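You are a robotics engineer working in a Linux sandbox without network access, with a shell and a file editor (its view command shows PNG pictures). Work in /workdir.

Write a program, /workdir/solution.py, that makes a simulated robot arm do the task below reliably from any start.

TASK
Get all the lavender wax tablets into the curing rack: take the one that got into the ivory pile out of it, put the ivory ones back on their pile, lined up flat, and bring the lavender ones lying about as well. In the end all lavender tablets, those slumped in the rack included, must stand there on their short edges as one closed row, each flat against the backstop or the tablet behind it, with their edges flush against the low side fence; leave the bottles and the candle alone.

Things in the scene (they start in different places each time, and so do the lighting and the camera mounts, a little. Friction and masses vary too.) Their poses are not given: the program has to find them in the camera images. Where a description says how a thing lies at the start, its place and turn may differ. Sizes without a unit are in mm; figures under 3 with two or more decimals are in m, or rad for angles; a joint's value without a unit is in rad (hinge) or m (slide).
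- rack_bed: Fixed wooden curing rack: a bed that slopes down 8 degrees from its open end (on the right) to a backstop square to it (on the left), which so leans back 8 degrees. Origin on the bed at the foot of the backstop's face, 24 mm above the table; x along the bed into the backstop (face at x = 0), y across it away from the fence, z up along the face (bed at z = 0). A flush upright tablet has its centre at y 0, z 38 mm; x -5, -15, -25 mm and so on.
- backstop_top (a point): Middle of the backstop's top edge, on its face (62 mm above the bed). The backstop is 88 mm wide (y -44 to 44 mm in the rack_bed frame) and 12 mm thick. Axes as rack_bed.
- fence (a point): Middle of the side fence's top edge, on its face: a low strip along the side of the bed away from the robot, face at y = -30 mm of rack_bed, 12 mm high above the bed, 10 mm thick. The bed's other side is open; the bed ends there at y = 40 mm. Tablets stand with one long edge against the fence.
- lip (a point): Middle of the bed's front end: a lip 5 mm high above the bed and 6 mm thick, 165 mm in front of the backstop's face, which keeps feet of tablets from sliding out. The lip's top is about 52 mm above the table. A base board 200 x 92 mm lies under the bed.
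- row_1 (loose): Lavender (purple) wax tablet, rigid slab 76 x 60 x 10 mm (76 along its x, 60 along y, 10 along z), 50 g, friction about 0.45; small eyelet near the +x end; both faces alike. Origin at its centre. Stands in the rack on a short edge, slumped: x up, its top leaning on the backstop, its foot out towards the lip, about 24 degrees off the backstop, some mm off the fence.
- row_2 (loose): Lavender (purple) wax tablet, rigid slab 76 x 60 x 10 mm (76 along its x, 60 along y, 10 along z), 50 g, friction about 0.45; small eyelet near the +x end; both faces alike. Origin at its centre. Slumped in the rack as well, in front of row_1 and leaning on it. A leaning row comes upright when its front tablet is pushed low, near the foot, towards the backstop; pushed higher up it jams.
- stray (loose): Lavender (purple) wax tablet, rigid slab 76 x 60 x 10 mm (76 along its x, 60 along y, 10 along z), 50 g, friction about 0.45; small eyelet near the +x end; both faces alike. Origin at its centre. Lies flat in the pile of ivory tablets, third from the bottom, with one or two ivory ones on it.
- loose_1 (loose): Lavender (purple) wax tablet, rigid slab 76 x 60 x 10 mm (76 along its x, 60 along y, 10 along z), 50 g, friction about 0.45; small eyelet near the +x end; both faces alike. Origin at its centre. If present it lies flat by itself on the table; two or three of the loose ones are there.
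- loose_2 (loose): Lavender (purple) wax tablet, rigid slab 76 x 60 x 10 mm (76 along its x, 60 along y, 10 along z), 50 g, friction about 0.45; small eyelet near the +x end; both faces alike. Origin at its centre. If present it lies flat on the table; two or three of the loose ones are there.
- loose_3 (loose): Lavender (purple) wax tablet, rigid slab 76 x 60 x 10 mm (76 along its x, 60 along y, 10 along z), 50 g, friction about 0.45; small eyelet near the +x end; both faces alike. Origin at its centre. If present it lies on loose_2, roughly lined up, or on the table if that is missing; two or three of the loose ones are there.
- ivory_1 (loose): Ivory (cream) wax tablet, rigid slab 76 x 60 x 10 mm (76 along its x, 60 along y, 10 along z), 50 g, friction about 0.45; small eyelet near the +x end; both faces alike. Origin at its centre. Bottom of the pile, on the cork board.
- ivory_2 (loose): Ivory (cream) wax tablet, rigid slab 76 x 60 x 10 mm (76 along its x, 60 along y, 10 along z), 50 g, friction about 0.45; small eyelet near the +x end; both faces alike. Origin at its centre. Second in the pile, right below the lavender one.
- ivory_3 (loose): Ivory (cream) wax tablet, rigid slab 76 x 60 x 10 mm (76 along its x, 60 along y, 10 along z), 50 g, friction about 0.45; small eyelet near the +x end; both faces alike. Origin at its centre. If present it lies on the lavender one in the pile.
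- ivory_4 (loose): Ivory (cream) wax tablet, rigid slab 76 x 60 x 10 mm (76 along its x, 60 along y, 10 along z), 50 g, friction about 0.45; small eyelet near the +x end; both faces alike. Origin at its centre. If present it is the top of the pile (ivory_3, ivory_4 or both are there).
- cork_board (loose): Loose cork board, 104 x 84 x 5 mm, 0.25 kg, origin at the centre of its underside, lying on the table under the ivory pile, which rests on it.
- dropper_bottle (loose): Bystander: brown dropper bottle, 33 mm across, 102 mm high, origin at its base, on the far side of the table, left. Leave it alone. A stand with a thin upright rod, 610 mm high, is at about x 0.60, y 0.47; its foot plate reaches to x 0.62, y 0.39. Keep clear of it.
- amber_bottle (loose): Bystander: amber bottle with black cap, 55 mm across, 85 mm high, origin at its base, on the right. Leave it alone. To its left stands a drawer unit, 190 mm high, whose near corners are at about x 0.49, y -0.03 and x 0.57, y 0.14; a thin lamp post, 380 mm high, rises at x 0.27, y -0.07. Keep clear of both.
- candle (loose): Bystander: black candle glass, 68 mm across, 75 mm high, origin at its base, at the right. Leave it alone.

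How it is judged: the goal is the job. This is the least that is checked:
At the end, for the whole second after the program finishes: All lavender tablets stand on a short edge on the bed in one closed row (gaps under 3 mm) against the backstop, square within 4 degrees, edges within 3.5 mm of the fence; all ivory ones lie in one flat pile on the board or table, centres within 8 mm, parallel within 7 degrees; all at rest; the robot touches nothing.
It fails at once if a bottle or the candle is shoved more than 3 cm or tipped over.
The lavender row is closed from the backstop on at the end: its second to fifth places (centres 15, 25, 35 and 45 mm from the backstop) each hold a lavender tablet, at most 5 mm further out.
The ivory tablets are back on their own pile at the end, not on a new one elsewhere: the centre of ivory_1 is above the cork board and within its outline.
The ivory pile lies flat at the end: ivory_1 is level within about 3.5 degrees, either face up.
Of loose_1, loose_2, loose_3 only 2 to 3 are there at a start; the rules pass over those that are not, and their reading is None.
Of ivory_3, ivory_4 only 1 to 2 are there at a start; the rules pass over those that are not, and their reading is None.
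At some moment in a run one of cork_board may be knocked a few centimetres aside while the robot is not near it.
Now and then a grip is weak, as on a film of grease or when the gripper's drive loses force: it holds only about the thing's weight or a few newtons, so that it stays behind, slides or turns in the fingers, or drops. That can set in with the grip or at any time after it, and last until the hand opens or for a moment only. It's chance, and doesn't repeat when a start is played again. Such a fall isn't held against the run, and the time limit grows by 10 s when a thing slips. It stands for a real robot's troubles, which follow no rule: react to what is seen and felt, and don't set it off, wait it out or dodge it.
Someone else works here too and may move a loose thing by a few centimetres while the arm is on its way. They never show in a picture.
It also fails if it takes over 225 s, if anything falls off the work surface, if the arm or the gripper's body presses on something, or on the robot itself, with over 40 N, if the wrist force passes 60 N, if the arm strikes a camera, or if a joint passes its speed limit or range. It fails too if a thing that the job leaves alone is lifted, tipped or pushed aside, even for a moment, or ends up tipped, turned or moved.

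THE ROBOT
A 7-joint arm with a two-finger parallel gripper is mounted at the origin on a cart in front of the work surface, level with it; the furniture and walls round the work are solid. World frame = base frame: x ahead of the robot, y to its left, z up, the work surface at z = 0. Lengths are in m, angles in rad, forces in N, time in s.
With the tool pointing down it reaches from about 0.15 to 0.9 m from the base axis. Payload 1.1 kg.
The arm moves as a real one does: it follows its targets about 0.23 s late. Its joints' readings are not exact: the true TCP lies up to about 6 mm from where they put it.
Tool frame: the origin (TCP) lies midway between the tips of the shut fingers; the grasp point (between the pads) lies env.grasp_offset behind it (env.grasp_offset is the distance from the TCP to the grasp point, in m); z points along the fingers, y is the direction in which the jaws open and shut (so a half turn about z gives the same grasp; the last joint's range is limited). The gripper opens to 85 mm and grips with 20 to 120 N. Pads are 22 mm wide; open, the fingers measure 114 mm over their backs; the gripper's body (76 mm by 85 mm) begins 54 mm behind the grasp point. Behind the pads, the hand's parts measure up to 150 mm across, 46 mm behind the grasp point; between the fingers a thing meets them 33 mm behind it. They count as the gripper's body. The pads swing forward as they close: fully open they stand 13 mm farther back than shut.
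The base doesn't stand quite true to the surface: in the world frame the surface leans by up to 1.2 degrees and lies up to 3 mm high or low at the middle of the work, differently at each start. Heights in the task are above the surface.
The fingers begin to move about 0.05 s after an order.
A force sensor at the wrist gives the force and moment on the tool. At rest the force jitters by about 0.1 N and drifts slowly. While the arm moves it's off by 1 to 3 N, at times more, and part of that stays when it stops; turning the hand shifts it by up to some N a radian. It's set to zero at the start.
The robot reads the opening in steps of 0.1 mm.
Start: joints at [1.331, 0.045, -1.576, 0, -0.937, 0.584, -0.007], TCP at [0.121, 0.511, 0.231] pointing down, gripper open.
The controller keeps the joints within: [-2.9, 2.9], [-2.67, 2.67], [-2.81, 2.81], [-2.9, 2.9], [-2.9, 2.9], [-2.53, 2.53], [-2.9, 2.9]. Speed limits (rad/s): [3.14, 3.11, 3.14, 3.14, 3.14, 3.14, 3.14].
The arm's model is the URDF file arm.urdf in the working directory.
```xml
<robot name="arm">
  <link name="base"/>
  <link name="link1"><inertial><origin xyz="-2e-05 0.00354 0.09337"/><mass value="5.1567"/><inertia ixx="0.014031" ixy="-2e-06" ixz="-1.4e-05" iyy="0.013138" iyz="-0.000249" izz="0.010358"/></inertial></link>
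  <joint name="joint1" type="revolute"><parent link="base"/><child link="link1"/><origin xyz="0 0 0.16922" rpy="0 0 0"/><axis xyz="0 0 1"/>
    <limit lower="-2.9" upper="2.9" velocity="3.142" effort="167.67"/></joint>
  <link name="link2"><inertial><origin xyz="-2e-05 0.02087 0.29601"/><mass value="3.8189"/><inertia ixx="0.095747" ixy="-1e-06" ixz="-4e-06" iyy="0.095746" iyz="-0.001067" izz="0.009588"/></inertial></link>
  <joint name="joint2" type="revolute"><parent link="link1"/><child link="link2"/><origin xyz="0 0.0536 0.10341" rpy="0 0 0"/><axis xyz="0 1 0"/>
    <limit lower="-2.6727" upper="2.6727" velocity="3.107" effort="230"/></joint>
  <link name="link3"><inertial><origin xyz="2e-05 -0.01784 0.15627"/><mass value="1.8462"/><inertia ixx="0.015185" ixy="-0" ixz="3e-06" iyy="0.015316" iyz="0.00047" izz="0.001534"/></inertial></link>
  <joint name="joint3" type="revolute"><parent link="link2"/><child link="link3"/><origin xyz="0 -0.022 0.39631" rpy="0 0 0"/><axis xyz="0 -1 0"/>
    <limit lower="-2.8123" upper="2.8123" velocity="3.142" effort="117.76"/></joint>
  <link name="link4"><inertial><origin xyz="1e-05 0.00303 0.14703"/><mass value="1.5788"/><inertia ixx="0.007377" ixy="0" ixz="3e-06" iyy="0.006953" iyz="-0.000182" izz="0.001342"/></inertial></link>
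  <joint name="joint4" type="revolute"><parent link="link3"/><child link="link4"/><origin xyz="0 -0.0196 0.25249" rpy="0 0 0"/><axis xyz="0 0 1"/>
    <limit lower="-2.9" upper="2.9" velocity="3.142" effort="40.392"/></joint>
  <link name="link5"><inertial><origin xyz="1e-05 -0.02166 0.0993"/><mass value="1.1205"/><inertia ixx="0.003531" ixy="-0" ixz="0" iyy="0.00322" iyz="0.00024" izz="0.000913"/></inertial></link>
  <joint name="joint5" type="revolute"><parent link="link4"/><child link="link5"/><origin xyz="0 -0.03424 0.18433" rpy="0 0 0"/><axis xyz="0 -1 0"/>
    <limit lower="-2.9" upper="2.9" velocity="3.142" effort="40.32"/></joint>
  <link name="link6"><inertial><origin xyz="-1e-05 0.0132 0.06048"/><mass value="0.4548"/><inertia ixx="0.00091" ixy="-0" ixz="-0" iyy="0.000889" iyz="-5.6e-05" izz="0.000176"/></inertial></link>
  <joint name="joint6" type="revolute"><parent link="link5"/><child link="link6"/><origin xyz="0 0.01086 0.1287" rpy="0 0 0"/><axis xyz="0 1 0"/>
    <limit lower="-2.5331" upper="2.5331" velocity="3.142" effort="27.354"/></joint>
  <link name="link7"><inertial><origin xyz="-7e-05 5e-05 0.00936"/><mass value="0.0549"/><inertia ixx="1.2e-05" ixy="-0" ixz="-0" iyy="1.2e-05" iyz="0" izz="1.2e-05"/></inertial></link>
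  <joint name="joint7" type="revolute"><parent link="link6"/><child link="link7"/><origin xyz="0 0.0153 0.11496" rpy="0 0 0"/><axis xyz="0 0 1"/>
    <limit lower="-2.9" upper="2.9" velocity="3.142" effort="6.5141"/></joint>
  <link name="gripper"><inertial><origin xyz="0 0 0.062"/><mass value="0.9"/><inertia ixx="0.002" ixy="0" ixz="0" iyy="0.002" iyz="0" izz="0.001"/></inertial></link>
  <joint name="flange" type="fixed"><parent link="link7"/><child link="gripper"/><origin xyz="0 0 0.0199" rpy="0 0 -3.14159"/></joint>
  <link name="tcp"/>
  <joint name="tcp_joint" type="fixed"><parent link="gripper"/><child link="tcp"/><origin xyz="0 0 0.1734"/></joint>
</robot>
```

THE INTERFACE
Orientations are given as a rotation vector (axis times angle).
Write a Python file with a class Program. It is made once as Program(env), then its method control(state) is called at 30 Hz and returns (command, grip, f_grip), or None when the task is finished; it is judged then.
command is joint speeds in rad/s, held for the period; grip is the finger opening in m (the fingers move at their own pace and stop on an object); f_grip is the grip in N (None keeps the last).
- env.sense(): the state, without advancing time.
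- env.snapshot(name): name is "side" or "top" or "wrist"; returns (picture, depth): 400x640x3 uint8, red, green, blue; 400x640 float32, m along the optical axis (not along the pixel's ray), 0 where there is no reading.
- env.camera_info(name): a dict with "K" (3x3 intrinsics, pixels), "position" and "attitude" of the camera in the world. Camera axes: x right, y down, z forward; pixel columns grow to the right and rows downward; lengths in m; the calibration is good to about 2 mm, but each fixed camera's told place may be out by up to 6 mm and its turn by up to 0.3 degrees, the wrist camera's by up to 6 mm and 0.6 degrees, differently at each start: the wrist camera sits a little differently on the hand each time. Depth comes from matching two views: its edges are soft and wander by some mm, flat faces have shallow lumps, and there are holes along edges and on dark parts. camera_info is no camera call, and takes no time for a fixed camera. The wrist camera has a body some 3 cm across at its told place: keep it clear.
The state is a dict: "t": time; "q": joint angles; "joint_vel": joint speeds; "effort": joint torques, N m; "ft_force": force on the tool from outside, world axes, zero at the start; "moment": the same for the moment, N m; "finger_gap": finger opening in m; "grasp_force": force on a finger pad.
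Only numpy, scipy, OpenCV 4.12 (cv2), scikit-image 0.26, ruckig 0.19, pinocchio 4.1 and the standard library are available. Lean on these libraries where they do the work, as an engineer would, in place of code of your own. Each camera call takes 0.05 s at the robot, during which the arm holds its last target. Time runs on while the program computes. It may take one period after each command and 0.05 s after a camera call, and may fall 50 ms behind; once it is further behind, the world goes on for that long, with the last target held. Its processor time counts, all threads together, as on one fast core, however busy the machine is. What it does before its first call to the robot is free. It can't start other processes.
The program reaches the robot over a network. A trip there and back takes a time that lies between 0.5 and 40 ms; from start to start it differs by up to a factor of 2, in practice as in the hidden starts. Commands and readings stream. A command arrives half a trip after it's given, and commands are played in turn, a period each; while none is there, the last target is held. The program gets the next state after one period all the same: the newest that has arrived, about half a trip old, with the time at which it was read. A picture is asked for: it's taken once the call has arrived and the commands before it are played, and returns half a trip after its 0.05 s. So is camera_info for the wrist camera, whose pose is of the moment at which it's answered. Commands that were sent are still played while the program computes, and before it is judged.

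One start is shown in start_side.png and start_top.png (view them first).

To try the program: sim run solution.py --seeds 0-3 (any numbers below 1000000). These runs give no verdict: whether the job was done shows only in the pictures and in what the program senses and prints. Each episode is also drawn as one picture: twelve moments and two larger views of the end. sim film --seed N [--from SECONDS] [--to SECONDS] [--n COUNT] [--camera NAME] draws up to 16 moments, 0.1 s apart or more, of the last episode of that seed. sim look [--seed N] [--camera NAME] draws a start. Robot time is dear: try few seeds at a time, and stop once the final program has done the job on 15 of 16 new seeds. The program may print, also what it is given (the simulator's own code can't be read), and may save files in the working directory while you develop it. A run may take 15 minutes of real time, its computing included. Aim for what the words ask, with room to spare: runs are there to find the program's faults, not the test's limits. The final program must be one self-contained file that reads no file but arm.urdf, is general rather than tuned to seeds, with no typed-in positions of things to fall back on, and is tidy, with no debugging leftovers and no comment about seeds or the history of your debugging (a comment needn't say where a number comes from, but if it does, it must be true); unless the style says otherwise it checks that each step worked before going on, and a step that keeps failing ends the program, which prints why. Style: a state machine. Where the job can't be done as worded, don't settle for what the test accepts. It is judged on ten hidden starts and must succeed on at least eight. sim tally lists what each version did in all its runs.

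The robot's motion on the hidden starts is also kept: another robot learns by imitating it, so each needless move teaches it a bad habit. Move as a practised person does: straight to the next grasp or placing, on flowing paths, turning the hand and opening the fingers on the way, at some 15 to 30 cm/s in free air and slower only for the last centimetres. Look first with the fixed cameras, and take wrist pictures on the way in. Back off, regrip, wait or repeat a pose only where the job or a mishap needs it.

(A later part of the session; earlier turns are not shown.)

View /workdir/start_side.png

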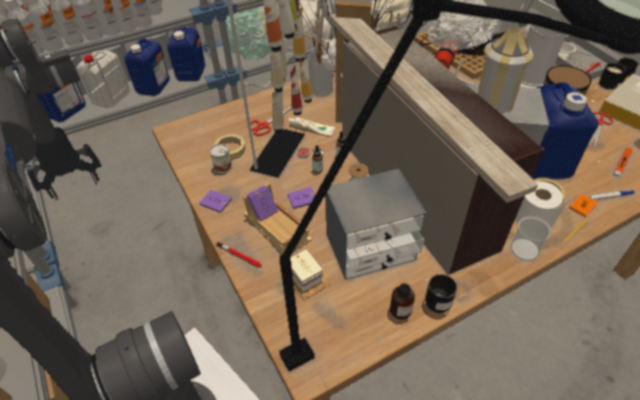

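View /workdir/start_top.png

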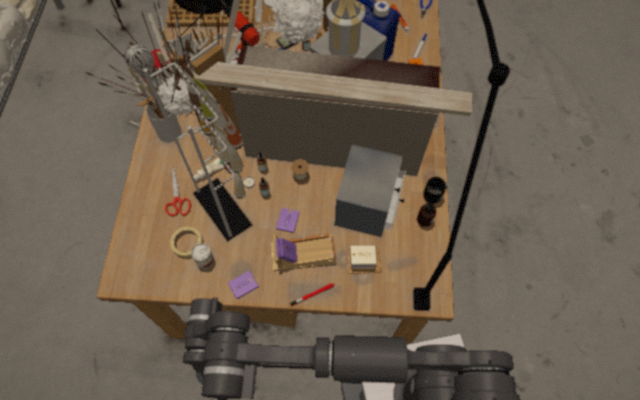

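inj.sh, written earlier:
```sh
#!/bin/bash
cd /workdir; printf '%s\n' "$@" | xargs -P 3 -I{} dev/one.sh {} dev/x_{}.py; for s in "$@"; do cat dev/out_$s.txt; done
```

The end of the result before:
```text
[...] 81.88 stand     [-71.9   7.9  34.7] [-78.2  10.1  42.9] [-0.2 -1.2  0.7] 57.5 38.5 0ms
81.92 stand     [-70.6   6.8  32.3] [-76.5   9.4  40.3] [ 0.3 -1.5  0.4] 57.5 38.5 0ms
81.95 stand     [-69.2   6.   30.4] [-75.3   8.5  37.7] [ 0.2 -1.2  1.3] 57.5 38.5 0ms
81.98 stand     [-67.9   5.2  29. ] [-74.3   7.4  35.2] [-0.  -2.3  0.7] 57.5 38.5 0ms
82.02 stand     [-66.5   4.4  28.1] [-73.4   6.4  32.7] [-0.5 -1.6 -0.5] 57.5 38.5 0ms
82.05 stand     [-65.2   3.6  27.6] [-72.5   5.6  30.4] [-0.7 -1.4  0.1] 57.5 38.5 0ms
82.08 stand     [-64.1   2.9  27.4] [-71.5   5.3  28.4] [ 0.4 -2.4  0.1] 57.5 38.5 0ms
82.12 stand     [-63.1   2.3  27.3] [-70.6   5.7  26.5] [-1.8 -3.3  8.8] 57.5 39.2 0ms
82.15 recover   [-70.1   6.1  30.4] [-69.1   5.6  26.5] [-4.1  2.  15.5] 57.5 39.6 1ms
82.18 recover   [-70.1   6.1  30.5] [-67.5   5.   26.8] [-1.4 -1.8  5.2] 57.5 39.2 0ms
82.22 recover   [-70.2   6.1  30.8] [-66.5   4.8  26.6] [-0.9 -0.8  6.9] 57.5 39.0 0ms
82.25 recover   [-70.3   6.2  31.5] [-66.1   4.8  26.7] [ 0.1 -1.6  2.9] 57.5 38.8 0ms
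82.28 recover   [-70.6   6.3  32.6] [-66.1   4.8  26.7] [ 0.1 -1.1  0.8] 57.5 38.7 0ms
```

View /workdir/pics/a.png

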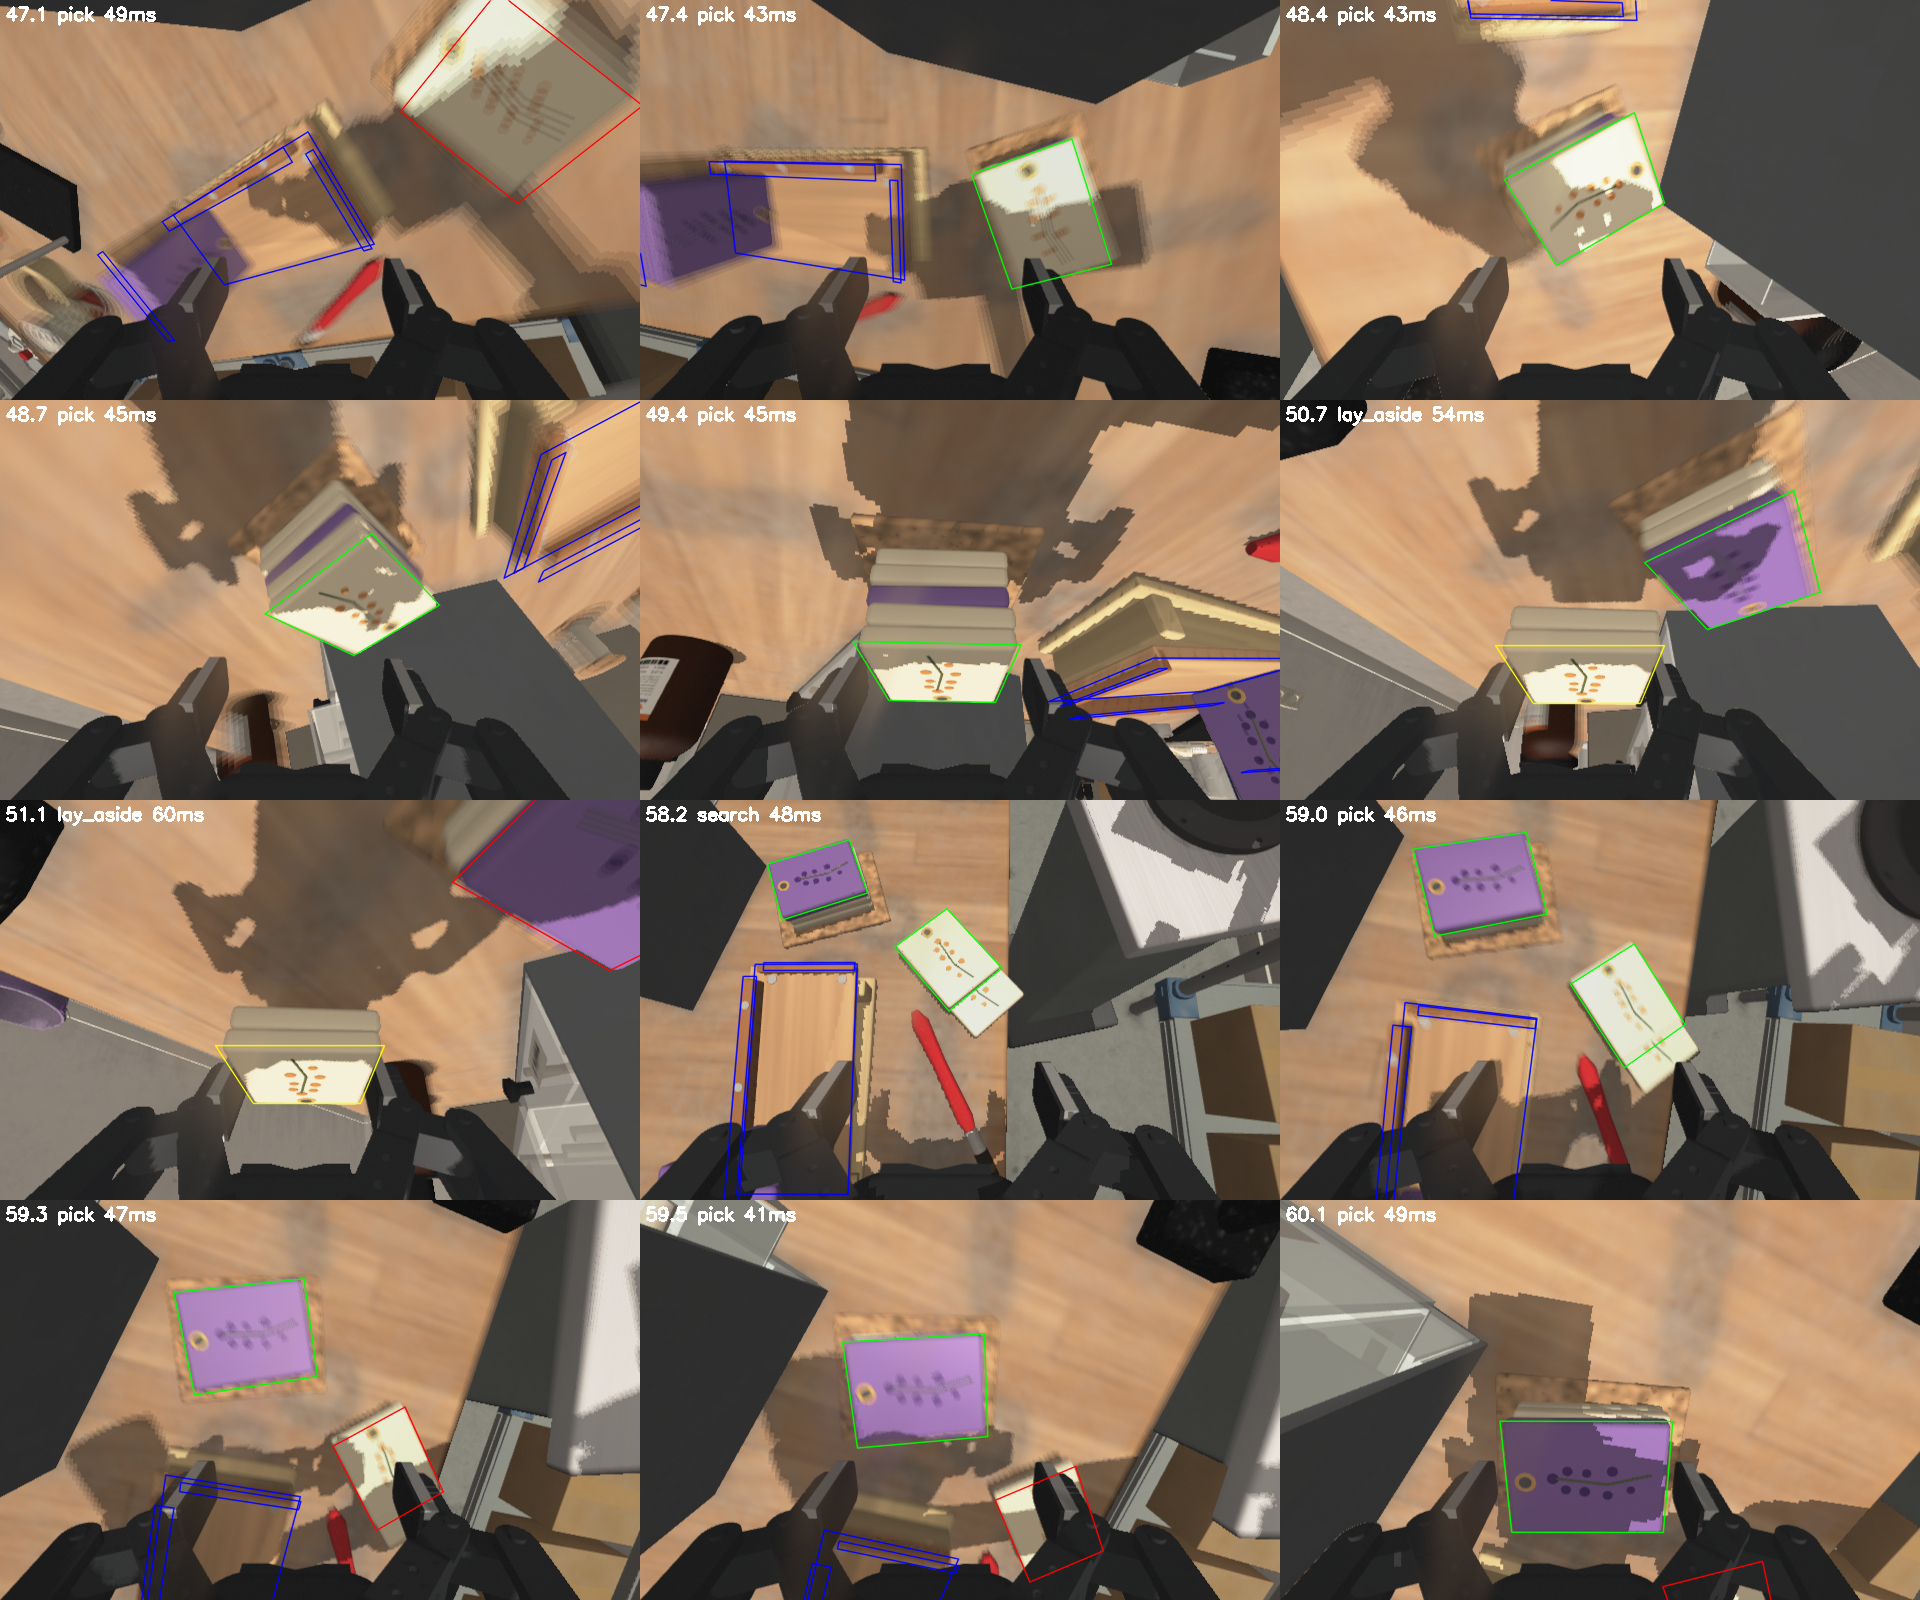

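```bash
cd /workdir && cat > dev/q.py <<'E'
from rb import *
p,d=rebuild('19',65.85);sc=p.scene;sc.row_closed=True
for s in sc.stacks:print(off.desc(s.face),s.lavender,s.layers,s.seen)
st=[s for s in sc.stacks if s.lavender][0];sc.stacks.remove(st)
T=p.arm.tcp(p.q);p.load=S.Load(S.inv(T)@st.face,True,1,.06);print(p.load.face.round(3),p.load.pads_beyond,p.q.round(2))
if p.load.face[0,0]<0:p.load.face=S.turned(p.load.face,np.pi)
print(p.load.pads_beyond)
ob=sc.obstacles();p.leave_along(.028*S.UP)
c=p.arm.clearances(p.arm.frames([p.q]),ob,p.hand())[0][0];print((c*1000).round())
f=p.stand_reach(p.load,ob);print(f)
print(why(p,p.stand_pose(p.load),S.hand_balls(.072)))
for z in (.01,.02,.03):
  q=p.arm.nearby(p.q,S.shifted(T,z*S.UP));print(q.round(2),p.arm.within_limits(q))
E
OMP_NUM_THREADS=1 python dev/q.py; python dev/lg.py 19 64 66 w 6; sed -n '/def posture/,/def within_limits/p' solution.py
```

```text
(0.437,0.049,0.026,7) False 2 61.8417
(0.337,0.140,0.021,-62) False 2 59.0333
(0.592,0.234,0.009,44) True 1 65.3667
[[-0.921  0.012  0.388 -0.003]
 [ 0.013  1.     0.001  0.001]
 [-0.388  0.006 -0.922 -0.01 ]
 [ 0.     0.     0.     1.   ]] 0.0 [ 0.44  0.76 -1.19 -0.12 -0.71  0.85  2.86]
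0.0
[374. 445. 513. 513. 494. 473. 452. 430. 420. 402. 385. 364.  38.  17. 312.  58. 252.  38.  10.  51. 119.  58.  75.  58.  79.   9.  22.  13.  26.
  32.  47.  64.  81.  58.  63.  75.   8.  21.  12.  25.  32.  30.  30.  33.  55.  63.  48.   3.   4.   4.   4.   4.   4.   4.   4.   4.]
(array([ 0.0069,  0.1952, -2.294 ,  1.3952,  0.2007,  1.2387,  0.7763]), 0)
(11, array([-0.005 ,  0.042 , -0.0146,  0.007 ]), array([0.4443, 0.2616, 0.0743]), (array([ 0.01,  0.2 , -2.29,  1.4 ,  0.2 ,  1.24,  0.78]), 28))
[ 0.44  0.75 -1.19 -0.12 -0.72  0.86  2.86] False
[ 0.44  0.74 -1.18 -0.12 -0.72  0.87  2.86] False
[ 0.44  0.73 -1.18 -0.12 -0.73  0.87  2.85] False
64.08 pick      [595.3 236.6  28.2] [588.6 231.6   8.9] [-1.  -0.  -1.5] 83.7 0.0 0ms
64.28 pick      [599.7 241.6  32.6] [595.6 236.3  32.6] [ 1.5  0.  -1.4] 76.1 0.0 0ms
64.48 pick      [601.5 237.7  35.2] [599.4 240.7  35.3] [ 0.4  1.3 -0. ] 76.1 0.0 0ms
64.73 pick      [598.2 229.6  28.2] [600.1 234.7  34.9] [ 0.3 -0.9 -0.7] 76.1 0.0 0ms
64.93 pick      [590.  229.8  11.4] [595.4 228.3  27.5] [ 1.1 -1.3  0.2] 76.1 0.0 0ms
65.13 pick      [588.  228.4   2.3] [588.9 229.4   9.5] [ 0.3 -1.1 -0.7] 76.1 0.0 0ms
65.33 pick      [587.8 228.2   0.9] [589.8 228.5   5.1] [0.1 0.1 0.2] 76.1 0.0 0ms
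65.58 pick      [587.8 228.2   0.9] [588.7 228.5   2.7] [-0.  -0.   0.5] 76.1 0.0 0ms
65.78 pick      [587.8 228.2   0.9] [588.4 228.5   1.9] [-0.3  0.1  0.1] 60.7 0.0 0ms
    def posture(self, goal, obstacles):
        """A relaxed posture for the TCP pose goal and the links' clearance in it, or None."""
        if obstacles.clearance(goal, self.WRIST_BALLS).min() < 0.006:
            return None
        wrist = goal[:3, 3] - 0.3 * goal[:3, 2]
        q = self.REST.copy()
        q[0] = max(np.arctan2(wrist[1], wrist[0]), 0) + 0.3     # come in from the side away from the lamp
        seen = self.tcp(q)[:3, :3].T @ goal[:3, :3]
        roll = np.arctan2(seen[1, 0] - seen[0, 1], seen[0, 0] + seen[1, 1])
        for q[6] in [roll] if abs(roll) < 2.2 else [np.sign(roll) * 2.5, -np.sign(roll) * 2.5]:
            found = self.descend(q, goal, obstacles)
            if found:
                return found
        return None

    def descend(self, q, goal, obstacles):
        wanted, no_hand = 0.04, np.zeros((0, 4))
        for _ in range(16):
            frames = self.frames([q])
            J, error = self.pose_error(frames, goal)
            clearance, index, gradient = self.clearances(frames, obstacles, no_hand, wanted)
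            beyond = np.clip(q, self.LOWER + 0.08, self.UPPER - 0.08) - q
            stiffness = np.where(clearance[index] < 0.015, 5.0, 2.0)
            A = np.vstack([30 * J, stiffness[:, None] * gradient, np.diag(self.REST_PULL),
                           np.diag(2.0 * (beyond != 0)), 0.08 * np.eye(7)])
            b = np.r_[30 * error, stiffness * (wanted - clearance[index]), self.REST_PULL * (self.REST - q),
                      2 * beyond, np.zeros(7)]
            step = np.linalg.solve(A.T @ A, A.T @ b)
            q = q + step * min(1, 0.4 / np.abs(step).max())
            if np.abs(step).max() < 0.01:
                break
        q = self.nearby(q, goal)
        frames = self.frames([q])
        clearance = self.clearances(frames, obstacles, no_hand)[0].min()
        if apart(frames[0, 7], goal)[0] < 1e-3 and self.within_limits(q) and clearance > 0.006:
            return q, clearance
        return None

    def within_limits(self, qs):
```

```bash
cd /workdir && PYTHONPATH=dev python - <<'P'
from ed import Ed
e=Ed()
e.rep('''    LOWER = np.array([-0.2,''','''    RANGE = np.array([2.9, 2.67, 2.81, 2.9, 2.9, 2.53, 2.9]) - 0.03
    LOWER = np.array([-0.2,''')
e.rep('''            q = q + J.T @ np.linalg.solve(J @ J.T + 1e-6 * np.eye(6), error)
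''','''            J[:, np.abs(q) >= self.RANGE] *= 0.01
            q = np.clip(q + J.T @ np.linalg.solve(J @ J.T + 1e-6 * np.eye(6), error), -self.RANGE, self.RANGE)
''')
e.rep('''        return bool(np.all((qs > self.LOWER - 0.05) & (qs < self.UPPER + 0.05)))''','''        return bool(np.all((q > self.LOWER) & (q < self.UPPER)))''')
e.rep('''    def within_limits(self, qs):''','''    def within_limits(self, q):''')
e.rep('''            if self.within_limits(path) and np.all(self''','''            if np.all(self''')
e.rep('''        approach = [at(-0.03, 0.008, 0.042), at(-0.017, 0.007, 0.012), at(-0.011, 0.005, 0.001),
                    at(-0.006, 0.0015, 0), at(-0.002, 0.0002, 0), at(overrun, 0, 0)]''','''        approach = [at(-0.03, 0.008, 0.042), at(-0.017, 0.007, 0.014), at(-0.011, 0.005, 0.005),
                    at(-0.006, 0.0015, 0.002), at(-0.002, 0.0002, 0.0005), at(overrun, 0, 0)]''')
# load confirmation
e.rep('''    def height(self, points):''','''    def shows(self, points):
        """Whether there is a surface at most of these points."""
        local = apply(inv(self.camera), points)
        u, v = np.round(local @ self.K[:2].T / local[:, 2:]).astype(int).T
        depth = self.depth[v.clip(0, self.depth.shape[0] - 1), u.clip(0, self.depth.shape[1] - 1)]
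        return np.mean(np.abs(depth - local[:, 2]) < 0.004) > 0.7

    def height(self, points):''')
e.rep('''        scene.note_faces(view, lying, self.now)
''','''        if self.load and view.shows(apply(view.tcp, self.load.face_points())):
            self.load.seen = self.now
        scene.note_faces(view, lying, self.now)
''')
e.rep('''    @property
    def pads_beyond(self):''','''    def face_points(self):
        """Points spread over the face, in the tool frame."""
        reach = (LENGTH + WIDTH - self.width) / 2 - 0.005
        return apply(self.face, np.array([(x, y, 0) for x in np.linspace(-reach, reach, 8) for y in (-0.015, 0, 0.015)]))

    @property
    def pads_beyond(self):''')
# row
e.rep('''        self.row_foot, self.row_side, _ = apply(face, np.array([foot, 0, 0]))
        return self.rack @ face @ pose([foot - LENGTH / 2, 0, 0])
''','''        out, side, _ = apply(face, np.array([foot, 0, 0]))
        face = self.rack @ face @ pose([foot - LENGTH / 2, 0, 0])
        if side < -0.004 or not self.stands_in_row(face):
            return None
        self.row_foot, self.row_side = out, side
        return face
''')
e.rep('''        front = self.note_row_front(view)
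        if front is not None and self.stands_in_row(front):
            self.count_row(front)
        elif not any(map(self.lies_in_rack, self.stacks)):
            self.note_row_reach(view)
''','''        if any(map(self.lies_in_rack, self.stacks)):
            return
        front = self.note_row_front(view)
        if front is None:
            self.note_row_reach(view)
        else:
            self.count_row(front)
''')
e.rep('''        if len(x) > 50:
            self.row_foot, self.row_closed = np.percentile(x, 2), False
''','''        self.row_foot = -self.row * THICK
        if len(x) > 50 and np.percentile(x, 2) < self.row_foot - 0.005:
            self.row_foot, self.row_closed = np.percentile(x, 2), False
''')
e.rep('''        if front is None or not scene.stands_in_row(front):
            raise''','''        if front is None:
            scene.row = self.racked
            raise''')
e.rep('''        self.failures.clear()
''','''        if scene.row > self.racked:
            self.racked = scene.row
            self.failures.clear()
''')
e.rep('''        self.lavender_count, self.ivory_count = 0, None
''','''        self.lavender_count, self.ivory_count = 0, None
        self.racked = ROW_AT_START  # the longest closed row seen so far
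''')
e.rep('''# since the last tablet was put in its place''','''# since the row last grew''')
# moved things
e.between('    def note_moved_pile(','    def note_relief(','''    def note_moved(self, view, stack):
        """Follow a stack if a fixed camera shows that it has been pushed aside; return whether it is in view."""
        near = (view.lavender if stack.lavender else view.pale) & view.within(stack.face[:3, 3], 0.11)
        near[near] = np.abs(view.height(view.points[near]) - stack.height) < 0.006
        for face, misfit in rough_faces(view, near):
            if misfit < 0.012 and plan_distance(face, stack.face) < 0.05:
                if plan_distance(face, stack.face) > 0.014:
                    face[2, 3] = stack.face[2, 3]
                    stack.face = turned_like(face, stack.face)
                return True
        return False

''')
e.rep('''        if self.goes_on_pile(target) and scene.pile.seen < self.now - 1:
            any(scene.note_moved_pile(self.fixed_view(name)) for name in ("top", "side"))
''','''        self.locate([target, scene.pile] if self.goes_on_pile(target) else [target])
''')
e.rep('''    def note_load(self, face):''','''    def locate(self, stacks):
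        """Check with the fixed cameras whether stacks that have been out of the wrist camera's sight have moved."""
        for name in ("top", "side"):
            stacks = [stack for stack in stacks if stack.seen < self.now - 1 and is_level(stack.face)]
            if stacks:
                view = self.fixed_view(name)
                stacks = [stack for stack in stacks if not self.scene.note_moved(view, stack)]

    def note_load(self, face):''')
e.rep('''    def free_spots(self, near):
        """Places on the bare table with room for a tablet and the fingers, nearest first."""''','''    def free_spots(self, near, radius):
        """Places with bare table within a radius, near and roomy ones first."""''')
e.rep("room > 0.054","room > radius")
e.rep("free_spots(tcp[:3, 3])","free_spots(tcp[:3, 3], 0.054)")
e.rep("free_spots(here[:3, 3])","free_spots(here[:3, 3], 0.07)")
e.save()
P
cat > dev/q.py <<'E'
from rb import *
for k in range(26):
    p=off.start(k);sc=p.scene;top,side=p.fixed_view('top'),p.fixed_view('side');o=[]
    for st in sc.stacks:
        f=st.face.copy();r=[]
        for v in (top,side):
            st.face=S.shifted(f,[.02,.02,0]);t=time.process_time();ok=sc.note_moved(v,st);r.append(round(S.plan_distance(st.face,f)*1000) if ok else None)
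        st.face=f;o.append((round(st.height*1000),*r))
    print(k,round(float(top.height(sc.pile.face[:3,3]))*1000),o,round(time.process_time()-t,3))
E
OMP_NUM_THREADS=1 python dev/q.py
```

```text
0 53 [(53, 1, 5), (18, 2, None), (8, 1, 10)] 0.01
1 51 [(51, 2, None), (7, 0, None), (9, 0, None)] 0.009
2 54 [(54, 2, 6), (17, 3, None)] 0.009
3 45 [(45, 3, 5), (10, 2, None), (5, 0, 3)] 0.01
4 57 [(57, 3, None), (7, 1, None), (19, 1, 6)] 0.009
5 44 [(45, 4, 7), (9, 0, None), (11, 0, 3)] 0.01
6 50 [(50, 1, 2), (9, 0, None), (19, 4, 3)] 0.011
7 52 [(52, 1, 7), (8, 0, 11), (17, 1, 11)] 0.01
8 45 [(45, 0, 9), (18, 1, 8)] 0.01
9 56 [(56, 3, 8), (8, 0, None), (17, 0, 16)] 0.01
10 52 [(52, 3, 3), (3, 0, None), (10, 0, 6)] 0.009
11 43 [(45, 4, 14), (19, 3, None)] 0.008
12 47 [(47, 0, 8), (7, 0, None), (17, 1, 11)] 0.009
13 46 [(46, 1, 9), (19, 1, 10)] 0.01
14 52 [(52, 3, 19), (9, 1, None), (20, 3, 16)] 0.009
15 43 [(45, 5, 3), (14, 3, None), (9, 0, 7)] 0.012
16 54 [(54, 2, None), (20, 3, 4)] 0.009
17 44 [(45, 0, 13), (10, 1, None), (8, 0, None)] 0.008
18 45 [(45, 0, 7), (10, 1, None), (19, 2, 6)] 0.009
19 50 [(50, 4, 11), (11, 0, None), (17, 2, 13)] 0.008
20 53 [(53, 1, 5), (10, 0, None), (8, None, 11)] 0.008
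21 54 [(54, 2, 16), (8, 1, 16), (18, 2, 10)] 0.007
22 43 [(45, 4, 7), (11, 1, 17), (13, 1, None)] 0.007
23 53 [(53, 1, 2), (10, 1, None), (19, 2, 4)] 0.01
24 46 [(46, 1, 18), (8, 0, None), (20, 2, 21)] 0.01
25 46 [(46, 1, 1), (11, 1, None), (8, 2, 9)] 0.009
```

```bash
cd /workdir && PYTHONPATH=dev python - <<'P'
from ed import Ed
e=Ed()
e.between('    def note_moved(','    def note_relief(','''    def note_moved(self, view, stack):
        """Follow a stack if a fixed camera shows that it has been pushed aside."""
        near = (view.lavender if stack.lavender else view.pale) & view.within(stack.face[:3, 3], 0.11)
        near[near] = np.abs(view.height(view.points[near]) - stack.height) < 0.006
        for face, misfit in rough_faces(view, near):
            if misfit < 0.012 and 0.014 < plan_distance(face, stack.face) < 0.05:
                face[2, 3] = stack.face[2, 3]
                stack.face = turned_like(face, stack.face)

''')
e.between('    def locate(','    def note_load(','''    def locate(self, stacks):
        """Check with the top camera whether stacks that have been out of the wrist camera's sight have moved."""
        unseen = [stack for stack in stacks if stack.seen < self.now - 1 and is_level(stack.face)]
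        view = self.fixed_view("top") if unseen else None
        for stack in unseen:
            self.scene.note_moved(view, stack)

''')
e.rep('''        scene.pile = Stack(face, False, max(float(top.height(face[:3, 3])), BOARD + (BELOW_STRAY + 2) * THICK), base=BOARD)
''','''        height = float(top.height(face[:3, 3])) + 0.0015        # from afar, soft edges make it look lower
        scene.pile = Stack(face, False, max(height, BOARD + (BELOW_STRAY + 2) * THICK), base=BOARD)
''')
e.save()
P
mk(){ (echo "PLAN=$2"; cat dev/inj.py) > dev/x_$1.py; }
mk 20 "[('stand',.10,.3),('restack',.07,.3)]"
mk 21 "[('stand',.09,.3),('stand',.18,.1),('restack',.13,.3)]"
mk 19 "[('stand',.07,.3),('lay_aside',.05,.3)]"
dev/inj.sh 19 20 21
```

```text
seed 19: stopped at 43.29 s: the arm or the gripper's body pressed on something with over 40 N (arm upper on rack_l1_c5) (43.29 s, 0.87 s of it while the program computed)
  peaks (forces smoothed over 0.04 s; joint_speed as a share of its limit): {'wrist_N': 19.42, 'joint_speed': 0.6}; upsets: ['cork_board knocked at 7.0 s']
          row front [-19.9   0.2  38. ] tilt 0.2
       6.8 s  2 tablets stand in the row
       9.7 s  holding 1 lavender
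       INJECT stand 0.07 0.3 11.0 tcp in rack [-0.067 -0.028  0.07 ]
      11.3 s  stand: the tablet slipped out of the hand
      13.5 s  holding 1 lavender
      14.2 s  lay_aside: the tablet slipped out of the hand
      16.6 s  holding 1 lavender
       INJECT lay_aside 0.05 0.3 18.0 tcp in rack [-0.04  -0.141  0.011]
      18.3 s  lay_aside: the tablet slipped out of the hand
      20.2 s  holding 1 lavender
          row front [-30.3   1.1  38. ] tilt 0.0
      23.0 s  3 tablets stand in the row
      26.1 s  holding 1 lavender
          row front [-40.2   0.5  38. ] tilt 0.2
      29.2 s  4 tablets stand in the row
      31.8 s  pick: the tablet lies elsewhere
      33.3 s  holding 1 lavender
          row front [-50.2   0.   38. ] tilt 0.3
      36.3 s  5 tablets stand in the row
      39.3 s  holding 2 ivory
seed 19 drawn, picture: /workdir/pics/film_54_19.png
version 21, dev/t_19.py: 1 runs, on seeds 19; peak wrist force 19 N, highest fall 18 mm, largest shift of a thing to be left alone 14 mm
seed 20: ran (73.4 s, 2.55 s of it while the program computed)
  peaks (forces smoothed over 0.04 s; joint_speed as a share of its limit): {'wrist_N': 27.74, 'joint_speed': 0.66}; upsets: ['loose_1 was moved 26 mm at 1.3 s']
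          row front [-20.6   0.5  37.9] tilt 0.8
       6.7 s  2 tablets stand in the row
       9.9 s  holding 1 lavender
       INJECT stand 0.1 0.3 11.4 tcp in rack [-0.027  0.031  0.118]
      11.7 s  stand: the tablet slipped out of the hand
          row front [-20.4  -1.   38.1] tilt 0.6
      12.1 s  pick: no clear grasp
      12.1 s  drag: the tablet is out of reach
          row front [-20.    0.3  38.1] tilt 0.4
      15.9 s  holding 1 lavender
      20.8 s  holding 1 lavender
          row front [-30.2   0.4  38. ] tilt 0.2
      23.9 s  3 tablets stand in the row
      26.5 s  holding 1 lavender
          row front [-40.    1.5  38. ] tilt 0.1
      29.4 s  4 tablets stand in the row
      31.7 s  pick: the stack is not as expected
      33.4 s  holding 1 ivory
      38.5 s  holding 1 ivory
      43.4 s  holding 1 lavender
      50.0 s  holding 1 lavender
          row front [-50.3   0.3  38.1] tilt 0.3
      52.7 s  5 tablets stand in the row
      55.6 s  holding 1 ivory
       INJECT restack 0.07 0.3 56.9 tcp in rack [-0.463  0.01  -0.001]
      57.2 s  restack: the tablet slipped out of the hand
      59.0 s  holding 1 ivory
      63.3 s  holding 1 ivory
      65.8 s  3 tablets lie on the pile
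      68.5 s  holding 1 ivory
      71.0 s  4 tablets lie on the pile
      71.9 s  done: 5 lavender tablets in the row, 4 ivory ones on the pile
seed 20 drawn, picture: /workdir/pics/film_52_20.png
version 22, dev/t_20.py: 1 runs, on seeds 20; peak wrist force 28 N, highest fall 47 mm, largest shift of a thing to be left alone 1 mm
seed 21: stopped at 70.63 s: the arm or the gripper's body pressed on something with over 40 N (arm upper on rack_l1_c5) (70.63 s, 1.38 s of it while the program computed)
  peaks (forces smoothed over 0.04 s; joint_speed as a share of its limit): {'wrist_N': 17.57, 'joint_speed': 0.61}; upsets: ['cork_board knocked at 29.0 s']
          row front [-20.3  -0.1  38. ] tilt 0.4
       6.8 s  2 tablets stand in the row
       9.4 s  holding 1 lavender
      13.1 s  holding 1 lavender
       INJECT stand 0.09 0.3 14.1 tcp in rack [-0.048 -0.059  0.086]
      14.4 s  stand: the tablet slipped out of the hand
      16.5 s  holding 1 lavender
      21.0 s  holding 1 lavender
       INJECT stand 0.18 0.1 21.6 tcp in rack [-0.074 -0.12   0.002]
      21.9 s  stand: the tablet shifted in the fingers
      22.1 s  stand: the tablet slipped out of the hand
      24.4 s  holding 1 lavender
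      28.4 s  holding 1 lavender
          row front [-29.8   0.3  38. ] tilt 0.0
      31.2 s  3 tablets stand in the row
      34.5 s  holding 1 lavender
      35.1 s  stand: the tablet slipped out of the hand
      38.5 s  holding 1 lavender
          row front [-40.3  -0.1  38. ] tilt 0.3
      41.5 s  4 tablets stand in the row
      44.7 s  holding 1 lavender
          row front [-50.2   0.1  38. ] tilt 0.1
      47.7 s  5 tablets stand in the row
      49.1 s  pick: the tablet lies elsewhere
      50.6 s  holding 2 ivory
      55.2 s  holding 1 lavender
          row front [-60.5   0.3  38. ] tilt 0.2
      58.0 s  6 tablets stand in the row
      61.3 s  holding 2 ivory
       INJECT restack 0.13 0.3 61.8 tcp in rack [-0.433  0.004 -0.052]
      62.1 s  restack: the tablet slipped out of the hand
      64.1 s  holding 2 ivory
      64.1 s  restack: no clear way to the pile
      68.0 s  holding 2 ivory
      69.5 s  restack: the pile is not in view
seed 21 drawn, picture: /workdir/pics/film_53_21.png
version 23, dev/t_21.py: 1 runs, on seeds 21; peak wrist force 18 N, highest fall 25 mm, largest shift of a thing to be left alone 17 mm
```

View /workdir/pics/film_54_19.png

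View /workdir/pics/film_53_21.png

View /workdir/start_side.png

View /workdir/start_top.png

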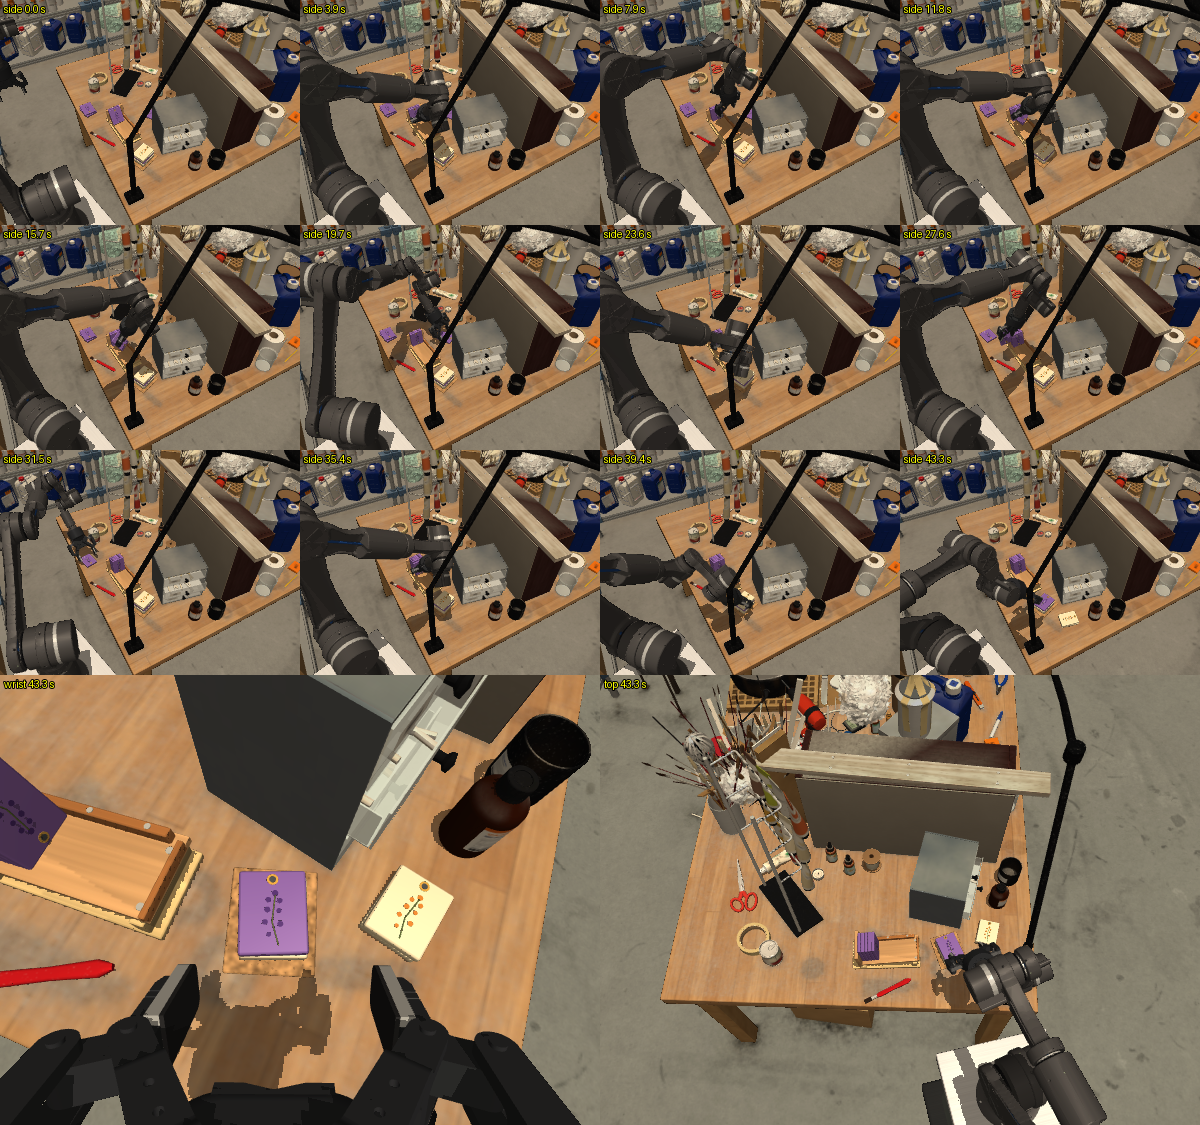

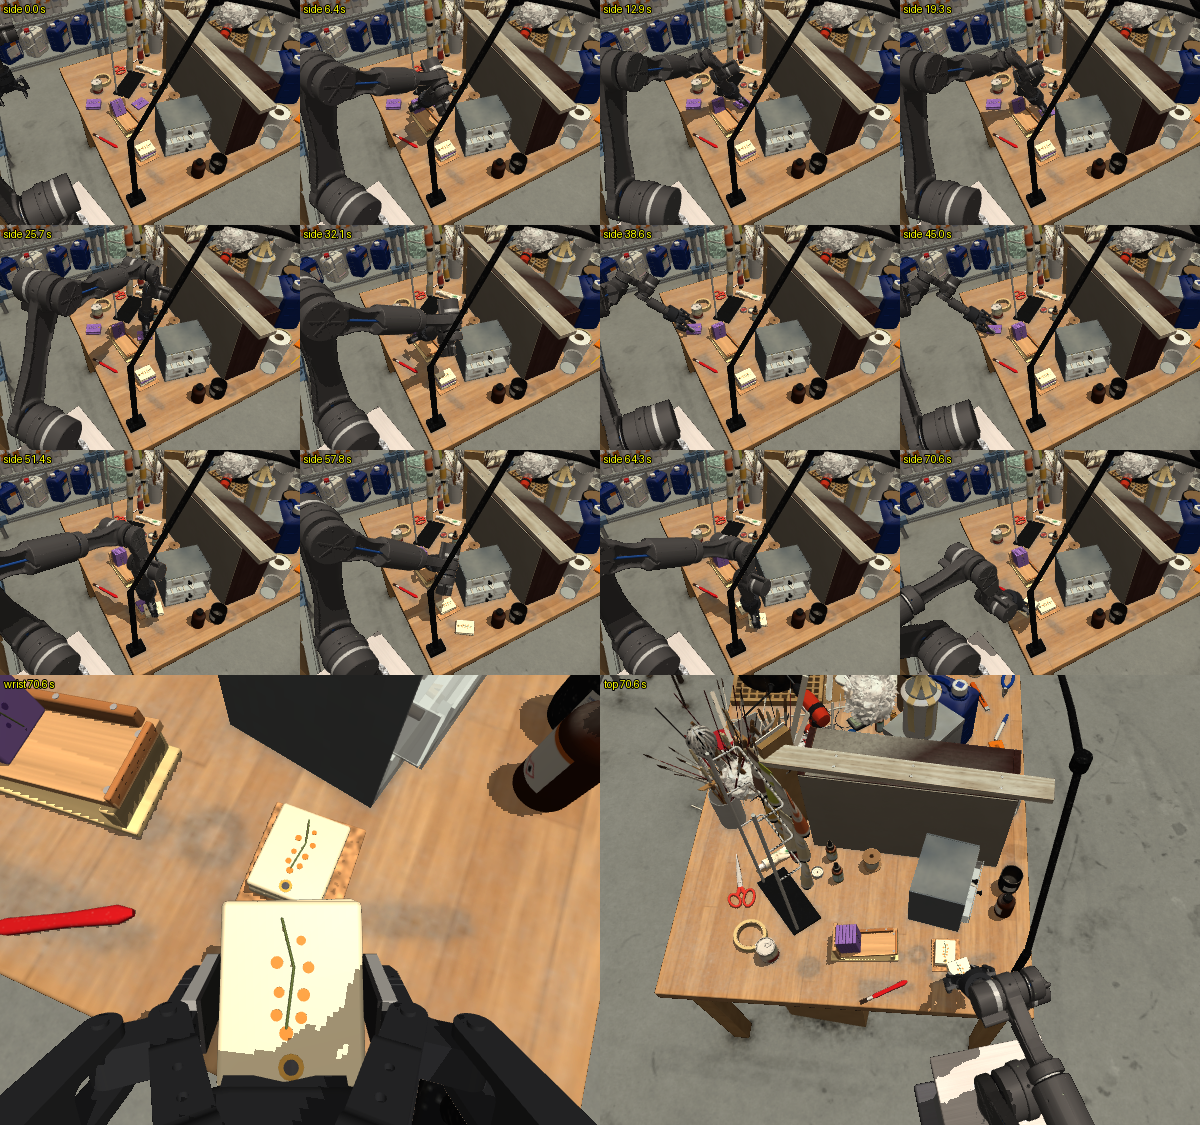

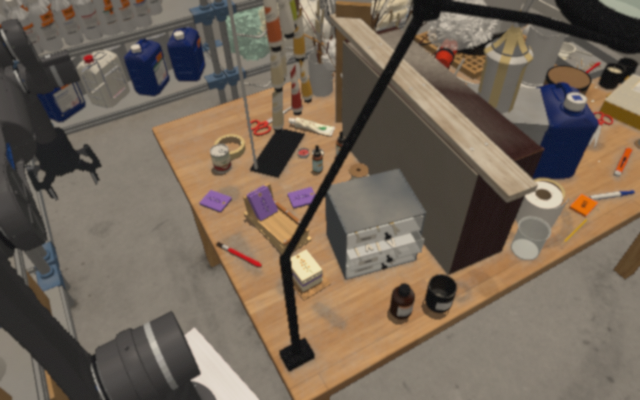

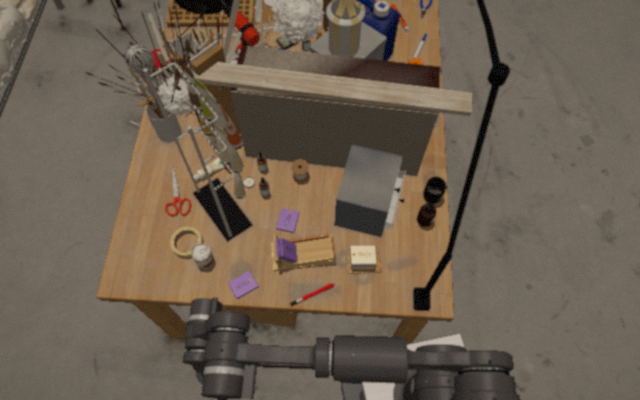

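```bash
cd /workdir && cat > dev/q.py <<'E'
from rb import *
P=[]
for k in (0,5,19):
    p=off.start(k)
    v=p.fixed_view('side');print(v.camera[:3,3],p.fixed_view('top').camera[:3,3]);P.append(v.sample(1,v.smooth(.05)))
for k in (17,18,20,14,15,16):
    d,arm=load(str(k))
    for p in d['pics'][::2]:
        v=S.View(p['img'],p['dep'],p['K'],p['cam'],p['tcp']);P.append(v.sample(2,(v.depth>.3)&v.smooth(.04)))
P=np.vstack(P);P=P[(P[:,2]>-.5)&(P[:,2]<1.2)];P=P[np.argsort(P[:,2])]
im=np.zeros((1000,1200,3),np.uint8);u=((1.5-P[:,1])*500).astype(int);v=((1-P[:,0])*500).astype(int);ok=(u>=0)&(u<1200)&(v>=0)&(v<1000)
im[v[ok],u[ok]]=cm(P[ok,2:3],-.5,.8)[:,0]
for x in np.arange(-1,1,.2):cv2.line(im,(0,int((1-x)*500)),(1200,int((1-x)*500)),(90,90,90));cv2.putText(im,f'{x:.1f}',(0,int((1-x)*500)),0,.5,(255,255,255))
for y in np.arange(-.8,1.5,.2):cv2.line(im,(int((1.5-y)*500),0),(int((1.5-y)*500),1000),(90,90,90));cv2.putText(im,f'{y:.1f}',(int((1.5-y)*500),15),0,.5,(255,255,255))
cv2.imwrite('pics/a.png',im)
for k in (0,1,2,3,10,11,12,13,14,15,16,17,18,20):
    d,arm=load(str(k));Q=np.array([l['q'] for l in d['log']][::3]);c,r,_=arm.balls(arm.frames(Q),np.zeros((0,4)));m=c[...,0]-r;i,j=np.unravel_index(m.argmin(),m.shape)
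    print(k,'min x',m.min().round(3),c[i,j].round(2),'start',m[0].min().round(3),'q2 min',Q[:,1].min().round(2),'ymin',(c[...,1]-r).min().round(2))
E
OMP_NUM_THREADS=1 python dev/q.py
```

View /workdir/pics/a.png

```text
[-0.0355 -0.4961  1.0378] [-0.1098  0.3344  1.5678]
[-0.0098 -0.4983  1.0548] [-0.1377  0.3267  1.5953]
[-0.03   -0.4778  1.0472] [-0.1318  0.319   1.592 ]
0 min x -0.204 [-0.14  0.04  0.64] start -0.13 q2 min -0.33 ymin -0.19
1 min x -0.227 [-0.17  0.01  0.63] start -0.135 q2 min -0.37 ymin -0.17
2 min x -0.127 [-0.07  0.03  0.47] start -0.127 q2 min -0.11 ymin -0.16
3 min x -0.192 [-0.13  0.04  0.66] start -0.12 q2 min -0.34 ymin -0.18
10 min x -0.207 [-0.15  0.02  0.65] start -0.131 q2 min -0.33 ymin -0.16
11 min x -0.2 [-0.14  0.01  0.65] start -0.126 q2 min -0.32 ymin -0.14
12 min x -0.145 [-0.08  0.04  0.67] start -0.123 q2 min -0.19 ymin -0.15
13 min x -0.211 [-0.15 -0.    0.64] start -0.133 q2 min -0.33 ymin -0.18
14 min x -0.166 [-0.11  0.    0.67] start -0.122 q2 min -0.24 ymin -0.1
15 min x -0.231 [-0.17 -0.    0.65] start -0.127 q2 min -0.41 ymin -0.11
16 min x -0.13 [-0.07  0.02  0.47] start -0.13 q2 min -0.1 ymin -0.06
17 min x -0.308 [-0.25 -0.03  0.6 ] start -0.128 q2 min -0.66 ymin -0.14
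18 min x -0.259 [-0.2  -0.02  0.63] start -0.121 q2 min -0.53 ymin -0.15
20 min x -0.238 [-0.18 -0.01  0.64] start -0.122 q2 min -0.45 ymin -0.17
```

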